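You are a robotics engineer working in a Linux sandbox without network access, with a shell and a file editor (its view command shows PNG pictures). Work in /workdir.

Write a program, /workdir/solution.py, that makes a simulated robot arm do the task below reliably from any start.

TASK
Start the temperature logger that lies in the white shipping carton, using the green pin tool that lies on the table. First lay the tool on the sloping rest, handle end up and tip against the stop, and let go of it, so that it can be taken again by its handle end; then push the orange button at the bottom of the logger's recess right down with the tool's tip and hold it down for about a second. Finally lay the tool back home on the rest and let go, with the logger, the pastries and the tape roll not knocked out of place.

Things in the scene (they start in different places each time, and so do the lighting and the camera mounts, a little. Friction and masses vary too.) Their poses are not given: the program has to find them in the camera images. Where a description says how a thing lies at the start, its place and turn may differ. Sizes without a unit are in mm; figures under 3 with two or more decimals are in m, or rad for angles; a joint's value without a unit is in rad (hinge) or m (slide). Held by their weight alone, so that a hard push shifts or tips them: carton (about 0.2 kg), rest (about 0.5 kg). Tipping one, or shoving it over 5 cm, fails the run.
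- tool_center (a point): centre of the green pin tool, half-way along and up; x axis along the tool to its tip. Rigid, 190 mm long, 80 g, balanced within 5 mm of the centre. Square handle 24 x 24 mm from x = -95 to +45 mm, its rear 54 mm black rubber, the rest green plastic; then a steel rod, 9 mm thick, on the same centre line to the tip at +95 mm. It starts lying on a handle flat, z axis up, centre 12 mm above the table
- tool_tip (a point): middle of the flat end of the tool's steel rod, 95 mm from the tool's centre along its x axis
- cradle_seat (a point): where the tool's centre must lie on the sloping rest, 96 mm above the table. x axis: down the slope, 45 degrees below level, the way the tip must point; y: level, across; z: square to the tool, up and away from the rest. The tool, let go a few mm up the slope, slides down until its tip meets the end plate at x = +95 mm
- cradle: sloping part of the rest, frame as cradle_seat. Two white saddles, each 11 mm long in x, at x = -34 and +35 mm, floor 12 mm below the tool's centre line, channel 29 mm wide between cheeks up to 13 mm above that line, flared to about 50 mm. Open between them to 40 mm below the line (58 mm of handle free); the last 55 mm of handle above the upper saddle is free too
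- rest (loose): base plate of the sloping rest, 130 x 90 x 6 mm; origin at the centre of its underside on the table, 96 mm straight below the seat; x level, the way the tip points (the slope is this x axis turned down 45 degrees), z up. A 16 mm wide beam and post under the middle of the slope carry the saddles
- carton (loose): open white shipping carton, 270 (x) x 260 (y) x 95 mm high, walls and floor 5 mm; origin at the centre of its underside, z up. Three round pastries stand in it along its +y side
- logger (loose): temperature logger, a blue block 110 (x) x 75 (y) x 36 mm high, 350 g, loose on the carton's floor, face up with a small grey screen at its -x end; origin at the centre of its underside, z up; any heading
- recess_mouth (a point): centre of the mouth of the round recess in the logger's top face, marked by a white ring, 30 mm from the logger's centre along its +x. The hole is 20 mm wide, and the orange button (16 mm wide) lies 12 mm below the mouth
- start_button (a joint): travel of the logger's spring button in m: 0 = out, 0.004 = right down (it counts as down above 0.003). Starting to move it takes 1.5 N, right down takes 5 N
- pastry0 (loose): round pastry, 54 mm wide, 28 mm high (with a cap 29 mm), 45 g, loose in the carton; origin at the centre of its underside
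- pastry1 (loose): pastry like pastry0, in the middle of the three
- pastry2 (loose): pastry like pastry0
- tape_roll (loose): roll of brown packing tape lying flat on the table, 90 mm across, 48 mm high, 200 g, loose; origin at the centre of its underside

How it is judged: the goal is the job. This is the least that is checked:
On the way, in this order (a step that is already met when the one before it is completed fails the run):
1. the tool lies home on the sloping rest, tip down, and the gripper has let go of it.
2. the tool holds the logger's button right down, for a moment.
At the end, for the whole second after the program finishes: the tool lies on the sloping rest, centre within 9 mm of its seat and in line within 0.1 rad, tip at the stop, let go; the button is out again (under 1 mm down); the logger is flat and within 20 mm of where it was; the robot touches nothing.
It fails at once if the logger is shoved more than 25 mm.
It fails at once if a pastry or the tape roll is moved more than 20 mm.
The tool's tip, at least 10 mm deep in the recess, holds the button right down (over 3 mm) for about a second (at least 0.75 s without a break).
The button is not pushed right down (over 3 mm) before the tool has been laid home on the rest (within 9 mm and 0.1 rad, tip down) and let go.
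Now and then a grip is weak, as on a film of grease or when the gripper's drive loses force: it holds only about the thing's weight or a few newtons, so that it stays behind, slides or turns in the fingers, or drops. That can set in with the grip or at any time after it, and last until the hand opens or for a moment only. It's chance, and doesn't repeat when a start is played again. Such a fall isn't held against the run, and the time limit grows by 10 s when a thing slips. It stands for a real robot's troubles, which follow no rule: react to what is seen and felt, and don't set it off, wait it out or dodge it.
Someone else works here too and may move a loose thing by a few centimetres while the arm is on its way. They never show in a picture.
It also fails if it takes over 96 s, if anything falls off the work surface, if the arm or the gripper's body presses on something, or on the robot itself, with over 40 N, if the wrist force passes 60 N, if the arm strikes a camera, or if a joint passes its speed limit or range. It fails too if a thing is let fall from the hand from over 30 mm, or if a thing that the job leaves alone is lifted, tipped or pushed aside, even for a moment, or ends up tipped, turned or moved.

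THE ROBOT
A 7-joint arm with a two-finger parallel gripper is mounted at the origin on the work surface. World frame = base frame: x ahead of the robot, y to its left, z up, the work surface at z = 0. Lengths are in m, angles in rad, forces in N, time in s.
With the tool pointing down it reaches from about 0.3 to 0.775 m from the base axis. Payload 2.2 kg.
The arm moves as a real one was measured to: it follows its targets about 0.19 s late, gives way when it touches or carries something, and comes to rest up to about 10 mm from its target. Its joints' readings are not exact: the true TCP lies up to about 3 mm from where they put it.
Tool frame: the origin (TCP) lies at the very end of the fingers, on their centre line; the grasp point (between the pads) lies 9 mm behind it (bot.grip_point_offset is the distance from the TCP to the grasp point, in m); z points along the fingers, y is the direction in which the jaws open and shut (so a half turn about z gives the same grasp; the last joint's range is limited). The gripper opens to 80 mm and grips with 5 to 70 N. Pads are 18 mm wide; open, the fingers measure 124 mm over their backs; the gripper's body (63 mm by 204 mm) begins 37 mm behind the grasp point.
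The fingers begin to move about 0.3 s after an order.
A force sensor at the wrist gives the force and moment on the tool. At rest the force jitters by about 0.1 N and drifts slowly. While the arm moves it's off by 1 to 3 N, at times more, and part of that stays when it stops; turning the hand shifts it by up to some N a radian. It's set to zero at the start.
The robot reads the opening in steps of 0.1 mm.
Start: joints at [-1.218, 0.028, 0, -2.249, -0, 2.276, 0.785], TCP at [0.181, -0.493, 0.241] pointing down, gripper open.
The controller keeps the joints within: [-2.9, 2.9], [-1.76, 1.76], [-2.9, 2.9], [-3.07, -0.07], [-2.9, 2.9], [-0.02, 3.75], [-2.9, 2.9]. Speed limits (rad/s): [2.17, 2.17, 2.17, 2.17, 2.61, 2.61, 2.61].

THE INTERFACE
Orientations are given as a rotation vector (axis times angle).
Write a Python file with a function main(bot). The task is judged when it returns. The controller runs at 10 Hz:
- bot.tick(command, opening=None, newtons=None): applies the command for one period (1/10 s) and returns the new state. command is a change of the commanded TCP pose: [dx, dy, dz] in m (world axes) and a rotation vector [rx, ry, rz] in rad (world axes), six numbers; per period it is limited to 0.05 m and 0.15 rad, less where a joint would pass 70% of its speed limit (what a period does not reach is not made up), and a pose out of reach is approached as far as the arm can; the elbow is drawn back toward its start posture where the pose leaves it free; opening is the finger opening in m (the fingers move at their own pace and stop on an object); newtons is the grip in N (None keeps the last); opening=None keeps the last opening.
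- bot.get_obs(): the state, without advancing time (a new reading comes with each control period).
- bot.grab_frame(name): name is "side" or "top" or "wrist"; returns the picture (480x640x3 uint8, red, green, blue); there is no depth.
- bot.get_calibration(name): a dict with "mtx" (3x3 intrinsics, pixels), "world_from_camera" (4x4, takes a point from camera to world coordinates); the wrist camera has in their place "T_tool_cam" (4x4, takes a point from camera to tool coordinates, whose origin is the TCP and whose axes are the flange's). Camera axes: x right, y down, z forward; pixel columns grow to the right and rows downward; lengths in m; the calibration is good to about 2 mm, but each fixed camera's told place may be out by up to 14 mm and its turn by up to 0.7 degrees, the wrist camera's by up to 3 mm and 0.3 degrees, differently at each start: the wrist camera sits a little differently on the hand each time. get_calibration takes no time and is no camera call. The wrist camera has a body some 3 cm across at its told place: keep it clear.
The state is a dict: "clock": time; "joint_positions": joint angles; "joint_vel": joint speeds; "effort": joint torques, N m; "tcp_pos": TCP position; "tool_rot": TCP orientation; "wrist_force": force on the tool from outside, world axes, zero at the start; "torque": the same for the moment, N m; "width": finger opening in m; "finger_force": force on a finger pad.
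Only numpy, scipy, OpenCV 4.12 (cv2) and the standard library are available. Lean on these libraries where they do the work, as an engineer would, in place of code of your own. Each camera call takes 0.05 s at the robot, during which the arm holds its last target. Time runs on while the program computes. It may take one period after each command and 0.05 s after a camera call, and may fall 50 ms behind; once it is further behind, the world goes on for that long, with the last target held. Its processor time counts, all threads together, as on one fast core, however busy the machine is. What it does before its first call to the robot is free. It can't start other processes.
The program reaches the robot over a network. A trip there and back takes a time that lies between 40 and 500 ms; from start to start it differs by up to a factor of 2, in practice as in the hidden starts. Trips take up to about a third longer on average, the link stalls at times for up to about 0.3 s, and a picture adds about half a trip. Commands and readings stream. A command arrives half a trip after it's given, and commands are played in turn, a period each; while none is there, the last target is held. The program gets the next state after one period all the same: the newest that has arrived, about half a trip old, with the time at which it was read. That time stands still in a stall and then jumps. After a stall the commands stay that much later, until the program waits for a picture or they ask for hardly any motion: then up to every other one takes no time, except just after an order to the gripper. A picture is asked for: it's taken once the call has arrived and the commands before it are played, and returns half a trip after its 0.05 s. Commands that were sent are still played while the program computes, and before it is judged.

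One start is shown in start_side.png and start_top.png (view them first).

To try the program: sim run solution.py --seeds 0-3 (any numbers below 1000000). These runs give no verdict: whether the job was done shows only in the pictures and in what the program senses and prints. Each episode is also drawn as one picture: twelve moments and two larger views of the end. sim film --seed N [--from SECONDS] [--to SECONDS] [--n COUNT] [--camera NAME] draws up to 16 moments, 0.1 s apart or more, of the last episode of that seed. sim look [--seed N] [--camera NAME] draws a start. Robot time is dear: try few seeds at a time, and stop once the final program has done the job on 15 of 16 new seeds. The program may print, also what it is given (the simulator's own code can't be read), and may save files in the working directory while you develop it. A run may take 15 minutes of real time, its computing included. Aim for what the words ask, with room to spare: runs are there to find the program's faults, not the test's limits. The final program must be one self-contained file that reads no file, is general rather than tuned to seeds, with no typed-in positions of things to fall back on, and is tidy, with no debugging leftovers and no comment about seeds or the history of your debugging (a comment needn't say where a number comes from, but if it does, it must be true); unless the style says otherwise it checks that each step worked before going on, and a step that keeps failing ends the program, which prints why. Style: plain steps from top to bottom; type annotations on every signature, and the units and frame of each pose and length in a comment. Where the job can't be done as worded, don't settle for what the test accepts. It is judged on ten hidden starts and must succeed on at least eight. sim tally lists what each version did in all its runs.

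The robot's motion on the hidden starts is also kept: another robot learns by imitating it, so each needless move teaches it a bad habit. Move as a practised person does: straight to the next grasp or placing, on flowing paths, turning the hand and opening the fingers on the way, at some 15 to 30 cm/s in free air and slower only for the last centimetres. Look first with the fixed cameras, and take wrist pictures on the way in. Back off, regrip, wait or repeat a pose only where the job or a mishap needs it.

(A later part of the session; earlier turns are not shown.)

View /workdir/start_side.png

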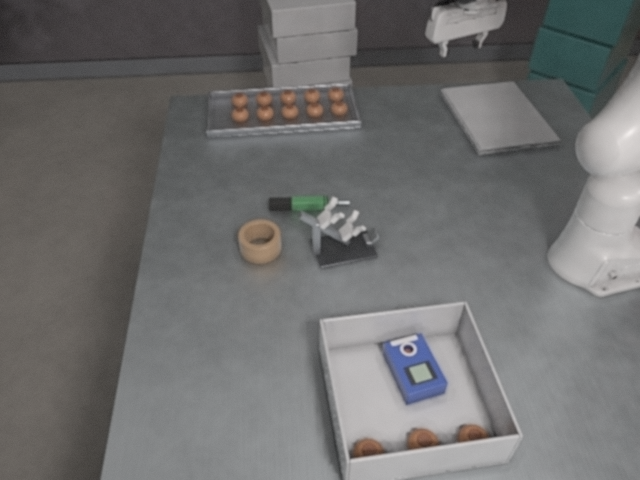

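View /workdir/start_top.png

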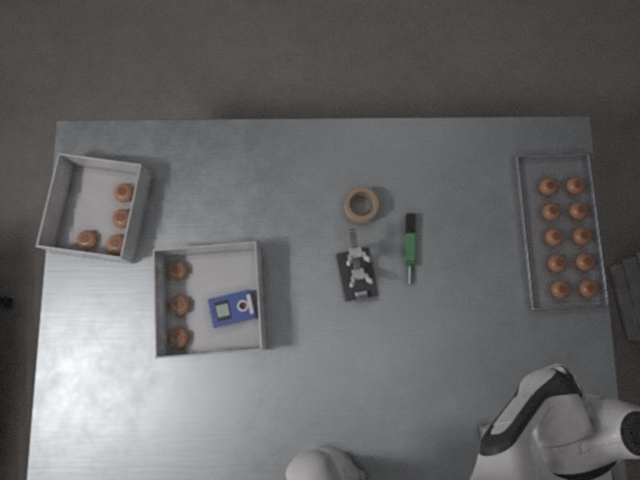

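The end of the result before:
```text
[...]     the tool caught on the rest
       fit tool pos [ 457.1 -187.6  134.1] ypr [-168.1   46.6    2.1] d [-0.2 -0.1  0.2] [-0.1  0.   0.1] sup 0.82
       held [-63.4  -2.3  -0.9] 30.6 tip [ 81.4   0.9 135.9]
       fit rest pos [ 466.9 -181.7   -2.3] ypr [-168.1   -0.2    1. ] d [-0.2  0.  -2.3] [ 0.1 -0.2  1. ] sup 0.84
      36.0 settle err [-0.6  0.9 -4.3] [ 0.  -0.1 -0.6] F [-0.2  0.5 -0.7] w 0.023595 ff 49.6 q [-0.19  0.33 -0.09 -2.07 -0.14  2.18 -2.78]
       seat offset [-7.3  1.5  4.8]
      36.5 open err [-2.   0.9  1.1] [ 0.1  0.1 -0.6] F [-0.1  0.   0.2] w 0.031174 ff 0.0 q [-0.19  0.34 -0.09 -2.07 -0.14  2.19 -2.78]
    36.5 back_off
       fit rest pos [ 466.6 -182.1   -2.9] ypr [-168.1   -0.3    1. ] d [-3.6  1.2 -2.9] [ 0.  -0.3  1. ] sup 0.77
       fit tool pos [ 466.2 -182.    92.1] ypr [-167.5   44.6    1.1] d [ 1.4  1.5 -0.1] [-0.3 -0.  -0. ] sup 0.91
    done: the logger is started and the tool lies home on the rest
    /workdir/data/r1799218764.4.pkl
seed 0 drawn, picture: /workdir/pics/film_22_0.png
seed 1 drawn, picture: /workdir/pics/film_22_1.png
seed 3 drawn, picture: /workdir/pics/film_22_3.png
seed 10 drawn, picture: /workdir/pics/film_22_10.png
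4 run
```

```bash
cd /workdir; cat > an2.py <<'E'
import pickle,glob,sys,numpy as np,solution as S
np.set_printoptions(precision=1,suppress=True,linewidth=200,sign=' ',floatmode='fixed')
for f in sorted(glob.glob('data/r*.pkl'))[-int(sys.argv[1]):]:
    d=pickle.load(open(f,'rb'));ev=d['extra'][0];G=d['extra'][1];print(f)
    for k,(i,n) in enumerate(ev):
        if n=='settle':
            g=G[i-1][0];yaw=S.heading(g);yaw=yaw if abs(yaw)>1.5 else yaw+np.pi;R=(S.pose(yaw=yaw)@S.SEAT)[:3,:3];F0=d['log'][i-20][3]['wrist_force'];print(' t',d['log'][i][3]['clock'])
            for j in range(i-14,i+5,2):
                o=d['log'][j][3];H=S.hand_pose(o['joint_positions'])
                print('    goal',(G[j][0][:3,3]-g[:3,3])@R*1e3+[-4,0,2],'meas',(H[:3,3]-g[:3,3])@R*1e3+[-4,0,2],'rot',np.degrees(S.turn_between(g,H)@R),'F',(o['wrist_force']-F0)@R,'qd',o['joint_vel']*100)
E
python3 an2.py 4
```

```text
data/r1799218761.5.pkl
 t 12.1167
    goal [-33.2  -4.4  61.6] meas [-47.0  -0.5  66.9] rot [ 0.2 -2.6 -1.1] F [-0.7  1.4 -1.3] qd [ 13.9  -1.4 -13.4  -9.6   3.8  22.2  -0.0]
    goal [-20.4  -1.6  45.8] meas [-42.6  -0.8  65.3] rot [ 0.9 -1.3 -0.8] F [-0.9  1.5 -1.9] qd [ 25.0   0.7 -24.7 -19.6   0.2  36.2  -0.2]
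    goal [-12.9  -0.2  30.2] meas [-29.3  -3.0  58.4] rot [ 1.5  0.2 -0.5] F [ 0.4  1.3 -0.3] qd [  7.9  22.0  -6.5 -11.8   0.1  40.6   0.2]
    goal [-10.9  -0.1  18.6] meas [-17.2  -5.2  45.9] rot [ 1.4  0.8 -0.8] F [ 0.3  1.7 -0.7] qd [ 3.0 27.5 -2.4 -0.3 -0.0 26.5 -0.1]
    goal [-9.8 -0.0 10.9] meas [-9.2 -6.5 33.9] rot [ 0.7  0.6 -0.8] F [ 0.9  1.0 -1.6] qd [ 3.5 20.5 -4.7 12.2 -9.7  4.2  0.2]
    goal [-6.8 -0.0  5.0] meas [-10.2  -4.2  24.7] rot [ 0.0  0.4 -0.4] F [-0.9  1.5 -1.0] qd [  4.0  15.4  -6.1  13.7 -12.9   0.1   5.5]
    goal [-4.3 -0.0  2.3] meas [-10.6  -1.4  17.5] rot [-0.2  0.2 -0.2] F [-0.8  1.5 -1.6] qd [  4.0  12.5  -6.7   8.9 -11.3   0.9   5.4]
    goal [-4.0  0.0  2.0] meas [-8.4  0.5 12.8] rot [-0.3 -0.1 -0.0] F [-0.5  0.5 -1.2] qd [ 3.3  8.2 -4.4  3.8 -7.9  2.2  3.5]
    goal [-4.0  0.0  2.0] meas [-7.1  0.5  9.9] rot [-0.3 -0.2  0.0] F [ 0.0  0.4 -1.0] qd [ 3.8  3.8 -3.4  2.1 -5.3  1.7  5.3]
    goal [-4.0  0.0  2.0] meas [-7.4  0.4  7.7] rot [-0.2 -0.2  0.1] F [-0.1  0.1 -1.1] qd [ 4.2  3.7 -3.5  1.7 -4.1  3.9  5.4]
 t 31.1917
    goal [-32.0  -5.8  64.3] meas [-34.2  -8.7  70.9] rot [ 1.0 -1.4  0.7] F [ 0.7 -0.3  0.4] qd [-2.0  0.4  1.9  0.4  0.0  0.1 -3.9]
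    goal [-21.8  -2.8  49.9] meas [-33.0  -7.5  69.4] rot [ 0.6 -1.5  0.9] F [ 0.7 -0.9  0.2] qd [-6.8  6.2  4.1 -0.1 -0.0  9.2 -5.3]
    goal [-13.5  -0.6  32.8] meas [-28.9  -3.7  61.7] rot [ 0.3 -1.0  1.1] F [ 0.5  0.2  1.7] qd [-9.1 16.9  4.4 -0.1  0.1 23.0 -5.5]
    goal [-11.0  -0.2  19.9] meas [-15.8   1.5  42.0] rot [ 0.1 -0.7  1.2] F [ 0.8 -0.1 -1.1] qd [-5.7 20.7  4.3  3.7  2.7 14.2 -1.5]
    goal [-9.9 -0.1 11.5] meas [-11.2   1.8  31.5] rot [-0.0 -0.8  1.0] F [ 0.5  0.5 -0.1] qd [-3.2 12.7  5.0  8.3  2.8  5.5 -0.2]
    goal [-6.8 -0.1  5.1] meas [-11.4   1.0  22.8] rot [-0.2 -0.6  0.9] F [ 0.9 -0.7  0.7] qd [-3.5 12.8  5.0  9.7  5.1  3.9 -0.1]
    goal [-4.3 -0.0  2.3] meas [-11.3  -0.1  13.4] rot [-0.3 -0.4  0.5] F [ 0.3  0.2  0.6] qd [-3.7 10.5  5.0  6.1  4.3  5.6 -0.2]
    goal [-4.0  0.0  2.0] meas [-8.7 -0.4  6.6] rot [-0.4 -0.2  0.1] F [ 0.5 -0.0  0.2] qd [-4.0  6.0  3.4  0.6  2.6  6.3 -0.3]
    goal [-4.0  0.0  2.0] meas [-6.4 -0.0  3.8] rot [-0.3 -0.0 -0.1] F [ 0.9  0.0  0.1] qd [-3.5  1.4  2.5 -0.4  0.6  2.1 -0.1]
    goal [-4.0  0.0  2.0] meas [-6.3  0.5  3.5] rot [-0.3  0.1 -0.3] F [ 0.6 -0.2  0.5] qd [-2.3 -0.0  2.3  0.0 -0.0  0.3 -0.1]
data/r1799218764.0.pkl
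 t 11.6167
    goal [-30.8   6.5  61.5] meas [-34.2  11.8  71.4] rot [-3.7 -0.1  0.4] F [ 0.1 -0.9 -1.8] qd [ 11.7   0.1 -12.2  -6.3 -43.6  17.0  41.8]
    goal [-19.5   2.2  45.4] meas [-32.1   9.9  70.2] rot [-1.7  0.5  1.1] F [ 1.1 -0.7 -1.2] qd [ 21.9   5.6 -18.6  -7.8 -49.7  21.7  57.7]
    goal [-12.8   0.2  29.7] meas [-23.7   3.8  61.1] rot [-0.1  0.8  1.1] F [ 0.5 -0.4 -2.1] qd [ 23.5  23.7 -18.8   0.0 -30.1  25.1  41.4]
    goal [-10.9   0.0  18.4] meas [-11.8  -0.7  47.1] rot [ 0.6  0.5  0.8] F [ 0.7 -2.4 -0.9] qd [ 8.1 26.3 -6.2 12.5 -4.6  9.5  9.0]
    goal [-9.8 -0.0 10.8] meas [-10.3  -0.7  33.1] rot [ 0.6  0.2  0.6] F [ 0.1 -1.2 -1.7] qd [ 0.2 20.6 -0.1 20.1 -0.1 -0.2 -0.1]
    goal [-6.7 -0.0  4.9] meas [-13.5  -0.2  21.9] rot [ 0.6  0.2  0.6] F [-0.3 -1.5 -1.1] qd [-0.6 14.7 -0.3 14.7  0.1 -0.1  0.1]
    goal [-4.3 -0.0  2.3] meas [-13.1   1.5  14.7] rot [ 0.7  0.0  0.4] F [-0.1 -1.3 -1.7] qd [-3.7  9.8  2.7  6.5  0.1 -0.1  0.2]
    goal [-4.0  0.0  2.0] meas [-10.7   2.0  11.5] rot [ 0.6 -0.2  0.2] F [-0.3 -1.5  0.2] qd [-6.2  2.7  6.0 -0.3  0.4  1.5 -0.1]
    goal [-10.0   1.9  11.1] meas [-9.7  1.6 10.8] rot [ 0.5 -0.2 -0.1] F [ 0.2 -1.4  0.5] qd [-5.6  1.3  6.1 -0.2  3.0  1.4 -2.2]
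    goal [-10.6   1.6  16.0] meas [-9.8  1.4 10.5] rot [ 0.4 -0.1 -0.2] F [ 0.6 -1.4 -1.0] qd [ 0.0 -0.0 -0.1  0.9  0.1 -0.2 -0.2]
 t 14.375
    goal [-11.6  -0.4  48.9] meas [-18.8   0.9  36.7] rot [ 1.6  1.4 -1.8] F [-0.4 -0.7 -0.3] qd [ -1.3 -13.1   1.4 -10.0   3.1  -1.9  -2.8]
    goal [-12.3  -0.3  44.6] meas [-15.8   0.5  40.9] rot [ 1.6  1.1 -1.8] F [-0.2 -0.1 -1.1] qd [-0.0  0.3  0.3 -0.1  0.3 -0.7 -0.3]
    goal [-12.4  -0.0  31.2] meas [-14.2   0.3  41.1] rot [ 1.3  0.7 -1.4] F [-1.0  0.3 -1.0] qd [-0.2 -0.1  0.2  0.4  0.1 -4.8 -7.5]
    goal [-11.0  -0.0  19.0] meas [-11.9   0.0  41.1] rot [ 0.7  0.2 -0.5] F [ 0.6  0.0 -1.1] qd [-0.1  3.7  0.2  1.0 -0.1 -0.8 -9.5]
    goal [-9.8 -0.0 11.1] meas [-8.8 -0.3 35.5] rot [ 0.2 -0.3  0.0] F [-0.7  0.7  0.0] qd [ 0.0 15.1  0.0 11.0 -0.3 -0.1 -2.8]
    goal [-6.8 -0.0  5.0] meas [-6.8 -0.2 26.9] rot [ 0.1 -0.6 -0.0] F [-0.1 -0.0 -0.2] qd [-0.1 15.3 -0.2 12.3 -0.2  0.0 -0.0]
    goal [-4.3 -0.0  2.3] meas [-5.4 -0.0 18.4] rot [ 0.0 -1.0 -0.1] F [-0.3  0.1 -1.1] qd [ 0.1 10.8  0.1  8.3  0.2 -0.1  0.3]
    goal [-4.0  0.0  2.0] meas [-4.0  0.0 13.3] rot [-0.0 -1.2 -0.2] F [-0.3 -0.1 -1.0] qd [ 0.2  6.4  0.0  5.4 -0.0 -0.1 -0.3]
    goal [-4.0  0.0  2.0] meas [-4.8  0.2 10.5] rot [-0.1 -1.2 -0.2] F [ 0.0  0.3 -0.8] qd [ 0.0  2.7  0.3  3.9  0.0 -0.0 -0.7]
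    goal [-4.0  0.0  2.0] meas [-7.0  0.5  8.7] rot [-0.1 -0.8 -0.1] F [-0.1  0.0 -0.7] qd [ 0.0  3.0  0.1  2.4  0.1  4.8 -0.8]
 t 17.8417
    goal [-14.3   0.2  45.4] meas [-18.7   0.0  20.4] rot [ 0.1  1.9 -0.2] F [ 2.0 -0.2 -1.0] qd [ -2.2 -22.2   1.9 -15.3   2.7  -2.1  -2.2]
    goal [-13.9   0.1  41.5] meas [-17.5  -0.3  32.3] rot [ 0.1  1.7 -0.1] F [ 0.0 -0.2 -0.9] qd [-0.3 -0.7 -0.1 -0.9  0.1 -2.7  0.1]
    goal [-12.3  -0.0  29.3] meas [-15.2  -0.6  33.4] rot [ 0.1  1.1 -0.1] F [ 0.4 -0.1 -1.7] qd [-0.1 -0.8  0.1  0.4  0.1 -6.9  0.1]
    goal [-10.9  -0.1  18.1] meas [-12.5  -1.0  33.8] rot [-0.0  0.4 -0.2] F [-0.3 -0.5 -0.9] qd [ 0.2  0.2  0.2  0.3 -0.1 -3.6 -0.2]
    goal [-9.8 -0.0 10.7] meas [-9.5 -0.8 32.4] rot [-0.1  0.0 -0.2] F [ 0.3  0.1 -1.4] qd [ 0.4  7.5 -0.8  3.1 -0.1 -0.2 -0.1]
    goal [-6.7 -0.0  4.9] meas [-7.3  0.1 26.7] rot [-0.0 -0.3 -0.4] F [ 0.5 -0.2 -1.0] qd [ 1.7 11.3 -2.3  8.9  0.0  0.3 -0.1]
    goal [-4.3 -0.0  2.3] meas [-5.8  0.4 20.2] rot [-0.1 -0.6 -0.4] F [-0.3 -0.1 -1.2] qd [ 2.4 10.2 -2.1  7.7  0.1  0.1 -0.2]
    goal [-4.0  0.0  2.0] meas [-4.5  0.1 15.1] rot [-0.1 -0.8 -0.4] F [ 0.4 -0.8 -0.9] qd [ 2.3  6.8 -1.5  5.9 -0.1 -0.1 -0.4]
    goal [-4.0  0.0  2.0] meas [-5.5 -0.3 11.6] rot [-0.1 -0.8 -0.3] F [ 0.1  0.3 -1.0] qd [ 2.3  4.3 -1.5  5.0 -0.3  0.0  0.1]
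    goal [-4.0  0.0  2.0] meas [-7.1 -0.5  8.9] rot [-0.2 -0.7 -0.3] F [-0.6  0.1 -1.3] qd [ 1.9  4.2 -1.4  4.3 -0.6 -0.5  0.1]
 t 35.7
    goal [-31.5  -1.6  66.2] meas [-35.4  -1.6  68.8] rot [ 1.1 -0.2  0.3] F [ 0.5 -1.2  0.2] qd [-2.6  1.0  2.4  1.0  3.7 -0.1 -4.6]
    goal [-21.7  -0.9  51.0] meas [-34.3  -2.4  67.2] rot [ 0.5 -0.3 -0.0] F [ 0.6 -1.5  0.5] qd [-5.1  5.0  4.1  0.9  3.0  0.3 -4.6]
    goal [-13.5  -0.4  33.1] meas [-26.4  -1.7  58.5] rot [-0.1 -0.7 -0.2] F [ 0.1 -1.1  0.8] qd [-5.0 15.2  4.5 -0.2  1.6 15.5 -3.6]
    goal [-11.0  -0.2  20.1] meas [-15.5  -0.8  42.1] rot [-0.3 -0.7 -0.2] F [-0.8 -2.0  0.5] qd [-3.9 21.2  3.7  7.4 -0.2 13.5 -0.2]
    goal [-9.9 -0.1 11.5] meas [-9.6 -0.5 26.1] rot [-0.4 -0.6 -0.2] F [ 0.5 -1.3  0.9] qd [-2.1 17.2  2.8 14.4 -0.1  4.4 -0.4]
    goal [-6.9 -0.1  5.2] meas [-9.9 -0.6 16.1] rot [-0.4 -0.4 -0.2] F [ 0.2 -1.7  1.0] qd [-1.7 11.0  2.2 11.7 -0.0  2.5  0.2]
    goal [-4.3 -0.0  2.3] meas [-9.8 -0.6  9.2] rot [-0.5 -0.1 -0.1] F [ 0.2 -1.0  0.9] qd [-1.4  7.9  1.7  4.2 -0.0  5.2 -0.4]
    goal [-4.0  0.0  2.0] meas [-7.1 -0.5  4.2] rot [-0.5  0.1 -0.2] F [ 0.2 -1.0  0.3] qd [-1.2  3.2  0.8  0.1 -0.0  3.3  0.1]
    goal [-4.0  0.0  2.0] meas [-6.1 -0.4  2.9] rot [-0.6  0.1 -0.2] F [ 0.5 -1.4  0.3] qd [-0.4 -0.0  0.6 -0.3  0.0  0.1  0.3]
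    goal [-4.0  0.0  2.0] meas [-6.1 -0.5  2.8] rot [-0.6  0.1 -0.2] F [ 0.4 -1.4  0.4] qd [-0.5  0.1  0.6 -0.2 -0.1  0.2 -0.2]
data/r1799218764.4.pkl
 t 10.7833
    goal [-29.2  -4.5  67.8] meas [-32.4  -8.6  83.2] rot [ 1.4 -3.5 -2.4] F [ 0.3  0.9 -1.9] qd [ 3.2 -0.1 -2.5 -3.2  0.4 10.1 -5.2]
    goal [-19.6  -1.7  49.2] meas [-32.5  -8.8  81.6] rot [ 1.5 -2.2 -1.5] F [ 0.4  0.6 -1.6] qd [ 15.4   8.6  -5.1  -1.6  59.8  22.1 -56.9]
    goal [-13.2  -0.1  31.7] meas [-24.8  -9.8  70.6] rot [ 0.9 -0.2 -0.5] F [ 0.4  1.2 -0.9] qd [ 13.6  33.6   0.0   8.7  91.2  24.6 -89.1]
    goal [-11.0   0.0  19.4] meas [-15.0  -7.0  53.7] rot [ 0.4  0.2  0.0] F [ 1.2  0.4 -1.7] qd [  0.1  38.4   6.8  23.5  33.8  10.8 -32.5]
    goal [-9.9  0.0 11.2] meas [-12.8  -3.7  36.9] rot [ 0.1 -0.4  0.2] F [ 0.2  0.6 -1.4] qd [-0.2 28.4  4.3 21.4 -0.3  4.1  0.2]
    goal [-6.8  0.0  5.1] meas [-13.8  -1.0  24.3] rot [-0.1 -0.7  0.3] F [-0.4  1.3 -2.5] qd [-0.0 17.3  3.0 14.0 -0.0  3.5  0.1]
    goal [-4.3  0.0  2.3] meas [-13.8  -0.3  15.5] rot [-0.1 -0.8  0.5] F [ 0.2  0.8 -2.1] qd [-11.1  12.2  15.0   6.3   7.4   7.6  -0.0]
    goal [-4.0  0.0  2.0] meas [-10.4  -0.5  10.5] rot [ 0.3 -0.7 -0.3] F [-0.3  0.7 -0.8] qd [-16.6   8.1  18.0   2.3  14.1   6.5 -10.6]
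    goal [-4.0  0.0  2.0] meas [-7.6  0.1  8.8] rot [ 0.4 -0.5 -0.6] F [ 0.1  0.2 -1.8] qd [-15.6   3.2  15.4   1.6  10.8   2.7 -12.4]
    goal [-4.0  0.0  2.0] meas [-7.0  0.6  8.2] rot [ 0.3 -0.2 -0.6] F [-0.2  0.7 -1.4] qd [-14.1   2.6  14.0   0.9   8.9   3.1 -11.3]
 t 32.3
    goal [-32.1  -7.6  65.9] meas [-35.7 -11.5  70.0] rot [-1.1 -1.1  0.3] F [ 0.1 -0.5 -0.4] qd [-1.5  0.1  1.4  0.1 -0.6  1.0  0.3]
    goal [-22.1  -3.9  51.1] meas [-36.3  -9.9  68.7] rot [-1.0 -0.8  0.5] F [-0.2 -1.1 -1.1] qd [-6.9  3.2  4.5  0.4  0.0 10.6 -0.2]
    goal [-13.7  -1.1  33.5] meas [-31.9  -4.5  59.7] rot [-0.6 -0.1  0.7] F [-0.5 -1.1 -0.2] qd [-8.9 18.2  4.7 -0.0  0.1 23.3  0.1]
    goal [-11.0  -0.4  20.3] meas [-20.3   0.2  43.9] rot [-0.4  0.1  0.9] F [ 0.2  0.1  0.1] qd [-6.5 22.7  5.7 -0.3 -0.2 21.9  0.3]
    goal [-9.9 -0.2 11.6] meas [-9.6  0.1 28.9] rot [-0.5 -0.2  1.0] F [ 0.7 -0.7 -1.5] qd [-3.8 15.2  6.6  4.5  0.1  7.9  4.6]
    goal [-6.9 -0.1  5.2] meas [-7.8 -1.1 19.8] rot [-0.4 -0.4  0.9] F [ 0.0 -0.3 -1.0] qd [-2.8 10.7  5.8  8.1 -0.1  1.8  5.3]
    goal [-4.3 -0.0  2.3] meas [-7.9 -1.0 13.3] rot [-0.2 -0.4  0.8] F [ 0.2 -0.2 -0.5] qd [-3.5  8.5  4.6  5.5 -0.2  2.3  3.7]
    goal [-4.0  0.0  2.0] meas [-6.0 -0.2  9.1] rot [ 0.1 -0.5  0.6] F [ 0.1 -0.4  1.1] qd [-4.1  2.6  3.2  1.6 -0.0  0.1  2.3]
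    goal [-4.0  0.0  2.0] meas [-5.9  0.6  8.8] rot [ 0.2 -0.4  0.4] F [ 0.2 -1.1  1.0] qd [-4.4  0.1  3.4  0.9 -0.0  0.2  0.7]
    goal [-6.1  0.6  9.7] meas [-6.3  1.1  8.5] rot [ 0.2 -0.3  0.2] F [ 0.1 -0.9  1.1] qd [-3.9  0.3  3.4  1.2  0.2 -0.1  0.1]
 t 35.3167
    goal [-12.6  -1.7  50.6] meas [-19.4   7.1  34.0] rot [ 1.4  1.6 -0.6] F [-0.8  0.8 -0.5] qd [ -4.3 -14.4   2.5  -7.7  -0.1  -3.6   0.3]
    goal [-13.0  -1.4  46.0] meas [-17.1   2.4  38.7] rot [ 1.1  1.5 -0.8] F [-1.1  0.6 -0.7] qd [-0.5 -0.0  0.8 -0.9 -0.3 -0.4 -0.2]
    goal [-12.5  -0.8  32.1] meas [-15.5   0.2  38.6] rot [ 0.9  1.2 -0.9] F [-0.5  0.6 -0.7] qd [-0.9  0.3  3.4 -1.3 -0.0 -2.8 -0.0]
    goal [-11.0  -0.4  19.5] meas [-14.9  -4.0  37.0] rot [ 0.4  0.9 -0.8] F [-0.7  0.9 -1.2] qd [ 0.0  2.9  4.2 -0.0 -0.1  0.0 -0.2]
    goal [-9.9 -0.2 11.3] meas [-10.1  -8.1  32.0] rot [-0.1  0.3 -0.7] F [-0.6 -0.4 -1.2] qd [ 0.1  9.9  2.8  1.8 -1.8 -0.1 -0.1]
    goal [-6.8 -0.1  5.1] meas [-5.7 -8.4 25.5] rot [-0.5 -0.4 -0.5] F [-0.4  0.4 -0.7] qd [ 0.1 12.5  0.8  8.5 -2.1  0.1  0.1]
    goal [-4.3 -0.0  2.3] meas [-3.9 -5.6 19.2] rot [-0.6 -0.9 -0.3] F [ 0.4  1.2 -1.3] qd [-0.7 10.5  0.3  8.7 -2.3  0.2  0.0]
    goal [-4.0  0.0  2.0] meas [-3.2 -2.0 14.9] rot [-0.5 -1.1 -0.2] F [ 0.0  0.3 -1.1] qd [-1.4  6.0 -0.2  6.2 -1.2 -0.0  0.1]
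    goal [-4.0  0.0  2.0] meas [-5.1  0.7 12.5] rot [-0.3 -0.9 -0.1] F [-0.5  0.1 -1.4] qd [-0.2  3.0  0.0  4.4 -0.3  2.3 -0.1]
    goal [-4.0  0.0  2.0] meas [-7.4  1.3 10.1] rot [-0.3 -0.5  0.1] F [-0.6 -0.1 -0.8] qd [-0.0  2.5  1.4  2.1 -0.2  4.3  0.1]
data/r1799218765.1.pkl
 t 10.8083
    goal [-23.3 -14.5  62.6] meas [-28.7 -24.7  84.5] rot [-0.5  0.3  0.6] F [-0.8  0.7 -1.0] qd [ 10.3   3.3  -9.1  -0.1  16.4  11.8 -17.6]
    goal [-16.7  -4.7  45.2] meas [-26.3 -21.2  79.9] rot [-0.3  1.2  0.8] F [-1.2  0.2 -0.1] qd [ 20.4  27.9 -19.1   7.9  36.5  24.5 -35.4]
    goal [-12.5  -0.4  29.5] meas [-20.5 -13.4  64.3] rot [-0.4  1.4  0.5] F [-2.2  1.8 -0.7] qd [ 18.4  47.2 -14.8  25.7  45.8  16.7 -42.7]
    goal [-10.9  -0.1  18.3] meas [-16.4  -7.9  46.2] rot [-0.6  0.9  0.3] F [-1.2  1.3 -1.2] qd [  7.9  43.2  -0.6  26.3  26.7   9.9 -22.1]
    goal [-9.8  0.0 10.8] meas [-14.1  -5.6  29.7] rot [-0.7  0.1  0.2] F [-1.7  1.7 -0.8] qd [ 4.2 28.8 -0.1 18.1  4.3  5.9 -1.4]
    goal [-6.7  0.0  4.9] meas [-12.9  -3.6  19.6] rot [-0.6 -0.3  0.2] F [-1.1  1.4 -1.5] qd [-0.0 17.3  2.7 10.6  6.0  6.0 -1.8]
    goal [-4.3  0.0  2.3] meas [-11.2  -3.1  12.1] rot [-0.2 -0.3  0.2] F [-1.2  1.9 -1.8] qd [ -5.8  13.7  12.5   6.7  23.0  10.4 -17.0]
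    goal [-4.0  0.0  2.0] meas [-7.7 -2.8  7.7] rot [-0.0 -0.3  0.2] F [-0.6  0.8 -1.0] qd [-13.1   9.5  15.3   4.2  17.5   6.2 -15.8]
    goal [-4.0  0.0  2.0] meas [-5.3 -1.1  5.9] rot [ 0.0 -0.3  0.1] F [-0.6  1.2 -1.1] qd [-12.0   2.8  10.0   2.1   5.2   1.0  -6.4]
    goal [-4.0  0.0  2.0] meas [-5.4  0.5  5.6] rot [ 0.0 -0.1 -0.0] F [-1.1  1.2 -0.9] qd [-9.6  0.7  8.7  1.5  2.9  0.5 -4.3]
 t 31.9667
    goal [-30.8  -3.7  65.9] meas [-31.2  -8.5  73.8] rot [-1.3 -0.7  0.4] F [ 0.1 -1.7  0.7] qd [ 0.1 -0.1  0.1 -0.1 -0.8  0.7  0.1]
    goal [-21.3  -2.2  50.7] meas [-31.7  -6.7  72.3] rot [-1.2 -0.4  0.5] F [ 1.0 -2.0  1.8] qd [-2.4  5.1  0.4 -0.0 -0.1 11.5  0.1]
    goal [-13.4  -0.9  32.9] meas [-27.6  -3.0  61.8] rot [-0.9  0.3  0.7] F [ 0.2 -0.6  0.1] qd [-4.9 21.5  2.3 -0.1  0.2 25.1  0.1]
    goal [-11.0  -0.5  20.0] meas [-16.6  -0.7  44.4] rot [-0.7  0.3  0.7] F [ 0.5 -1.3  1.0] qd [-3.3 25.4  4.4  2.6  0.0 20.1  5.0]
    goal [-9.9 -0.2 11.5] meas [-10.0  -0.3  28.9] rot [-0.4 -0.1  0.6] F [-0.3 -1.4  1.6] qd [-1.7 20.0  4.7 12.0 -0.1  4.7  5.7]
    goal [-6.9 -0.1  5.1] meas [-10.2   0.0  18.6] rot [-0.2 -0.4  0.6] F [ 0.3 -1.2  0.5] qd [-1.7 14.2  3.8 11.1 -0.2  2.2  4.8]
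    goal [-4.3 -0.0  2.3] meas [-9.8  0.6 11.3] rot [ 0.1 -0.5  0.5] F [-0.1 -1.7  1.7] qd [-2.2  9.1  3.3  4.4  0.1  1.0  4.2]
    goal [-4.0  0.0  2.0] meas [-7.9  1.2  9.2] rot [ 0.2 -0.7  0.4] F [-0.5 -2.3  3.7] qd [-2.9  1.3  1.9 -0.1 -0.0  1.7  0.6]
    goal [-4.0  0.0  2.0] meas [-7.9  1.7  8.7] rot [ 0.3 -0.6  0.3] F [-0.8 -2.0  4.0] qd [-2.3  0.1  2.2  0.1  0.1  1.5  0.1]
    goal [-8.1  1.6  9.6] meas [-8.5  2.0  8.2] rot [ 0.3 -0.3  0.3] F [-0.7 -1.9  3.7] qd [-2.3 -0.2  1.9 -0.1 -0.2  0.4 -0.2]
 t 34.95
    goal [-12.7  -1.4  50.5] meas [-18.8   5.2  35.1] rot [ 2.2  1.7 -1.1] F [-0.8  1.4 -1.7] qd [ -2.3 -12.2   1.9  -7.3  -0.1  -1.9   0.3]
    goal [-13.0  -1.3  45.9] meas [-16.1   2.0  38.2] rot [ 2.0  1.5 -1.1] F [ 0.6  1.0 -1.9] qd [-0.7  0.0  0.7 -0.2  0.0 -0.9 -0.0]
    goal [-12.5  -0.8  32.0] meas [-14.9   0.4  38.6] rot [ 1.8  1.2 -1.1] F [ 0.5  1.3 -1.2] qd [-0.9  0.2  3.1 -0.3  0.2 -3.9 -2.4]
    goal [-11.0  -0.4  19.4] meas [-14.2  -3.1  37.5] rot [ 0.9  0.8 -0.7] F [ 0.2  1.1 -1.7] qd [ 0.1  4.2  4.1 -0.1  0.3 -0.1 -4.0]
    goal [-9.8 -0.2 11.3] meas [-8.9 -6.6 32.8] rot [ 0.1  0.0 -0.5] F [ 0.6  1.7 -1.7] qd [ 0.4 12.3  2.6  3.6  0.2  0.4 -1.8]
    goal [-6.8 -0.1  5.1] meas [-5.4 -6.6 25.2] rot [-0.2 -0.7 -0.5] F [-0.3  0.9 -1.8] qd [ 0.1 13.9 -0.1  9.7 -0.1 -0.0 -0.6]
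    goal [-4.3 -0.0  2.3] meas [-4.3 -4.5 19.1] rot [-0.3 -1.0 -0.5] F [ 0.8  1.5 -1.8] qd [-0.9 10.6  0.1  7.7  0.1  0.1 -0.9]
    goal [-4.0  0.0  2.0] meas [-4.0 -2.0 14.7] rot [-0.3 -1.1 -0.5] F [ 0.4  1.5 -1.7] qd [-1.0  5.8  0.1  4.1 -0.2  3.4 -0.5]
    goal [-4.0  0.0  2.0] meas [-5.4 -0.1 11.9] rot [-0.2 -0.7 -0.4] F [ 0.1  1.3 -1.7] qd [-0.4  2.8  0.1  2.9  0.3  4.0 -0.4]
    goal [-4.0  0.0  2.0] meas [-7.9  1.1  9.3] rot [-0.1 -0.2 -0.2] F [ 0.4  1.1 -1.8] qd [ 0.2  2.8  0.2  1.8 -0.7  5.0 -0.2]
```

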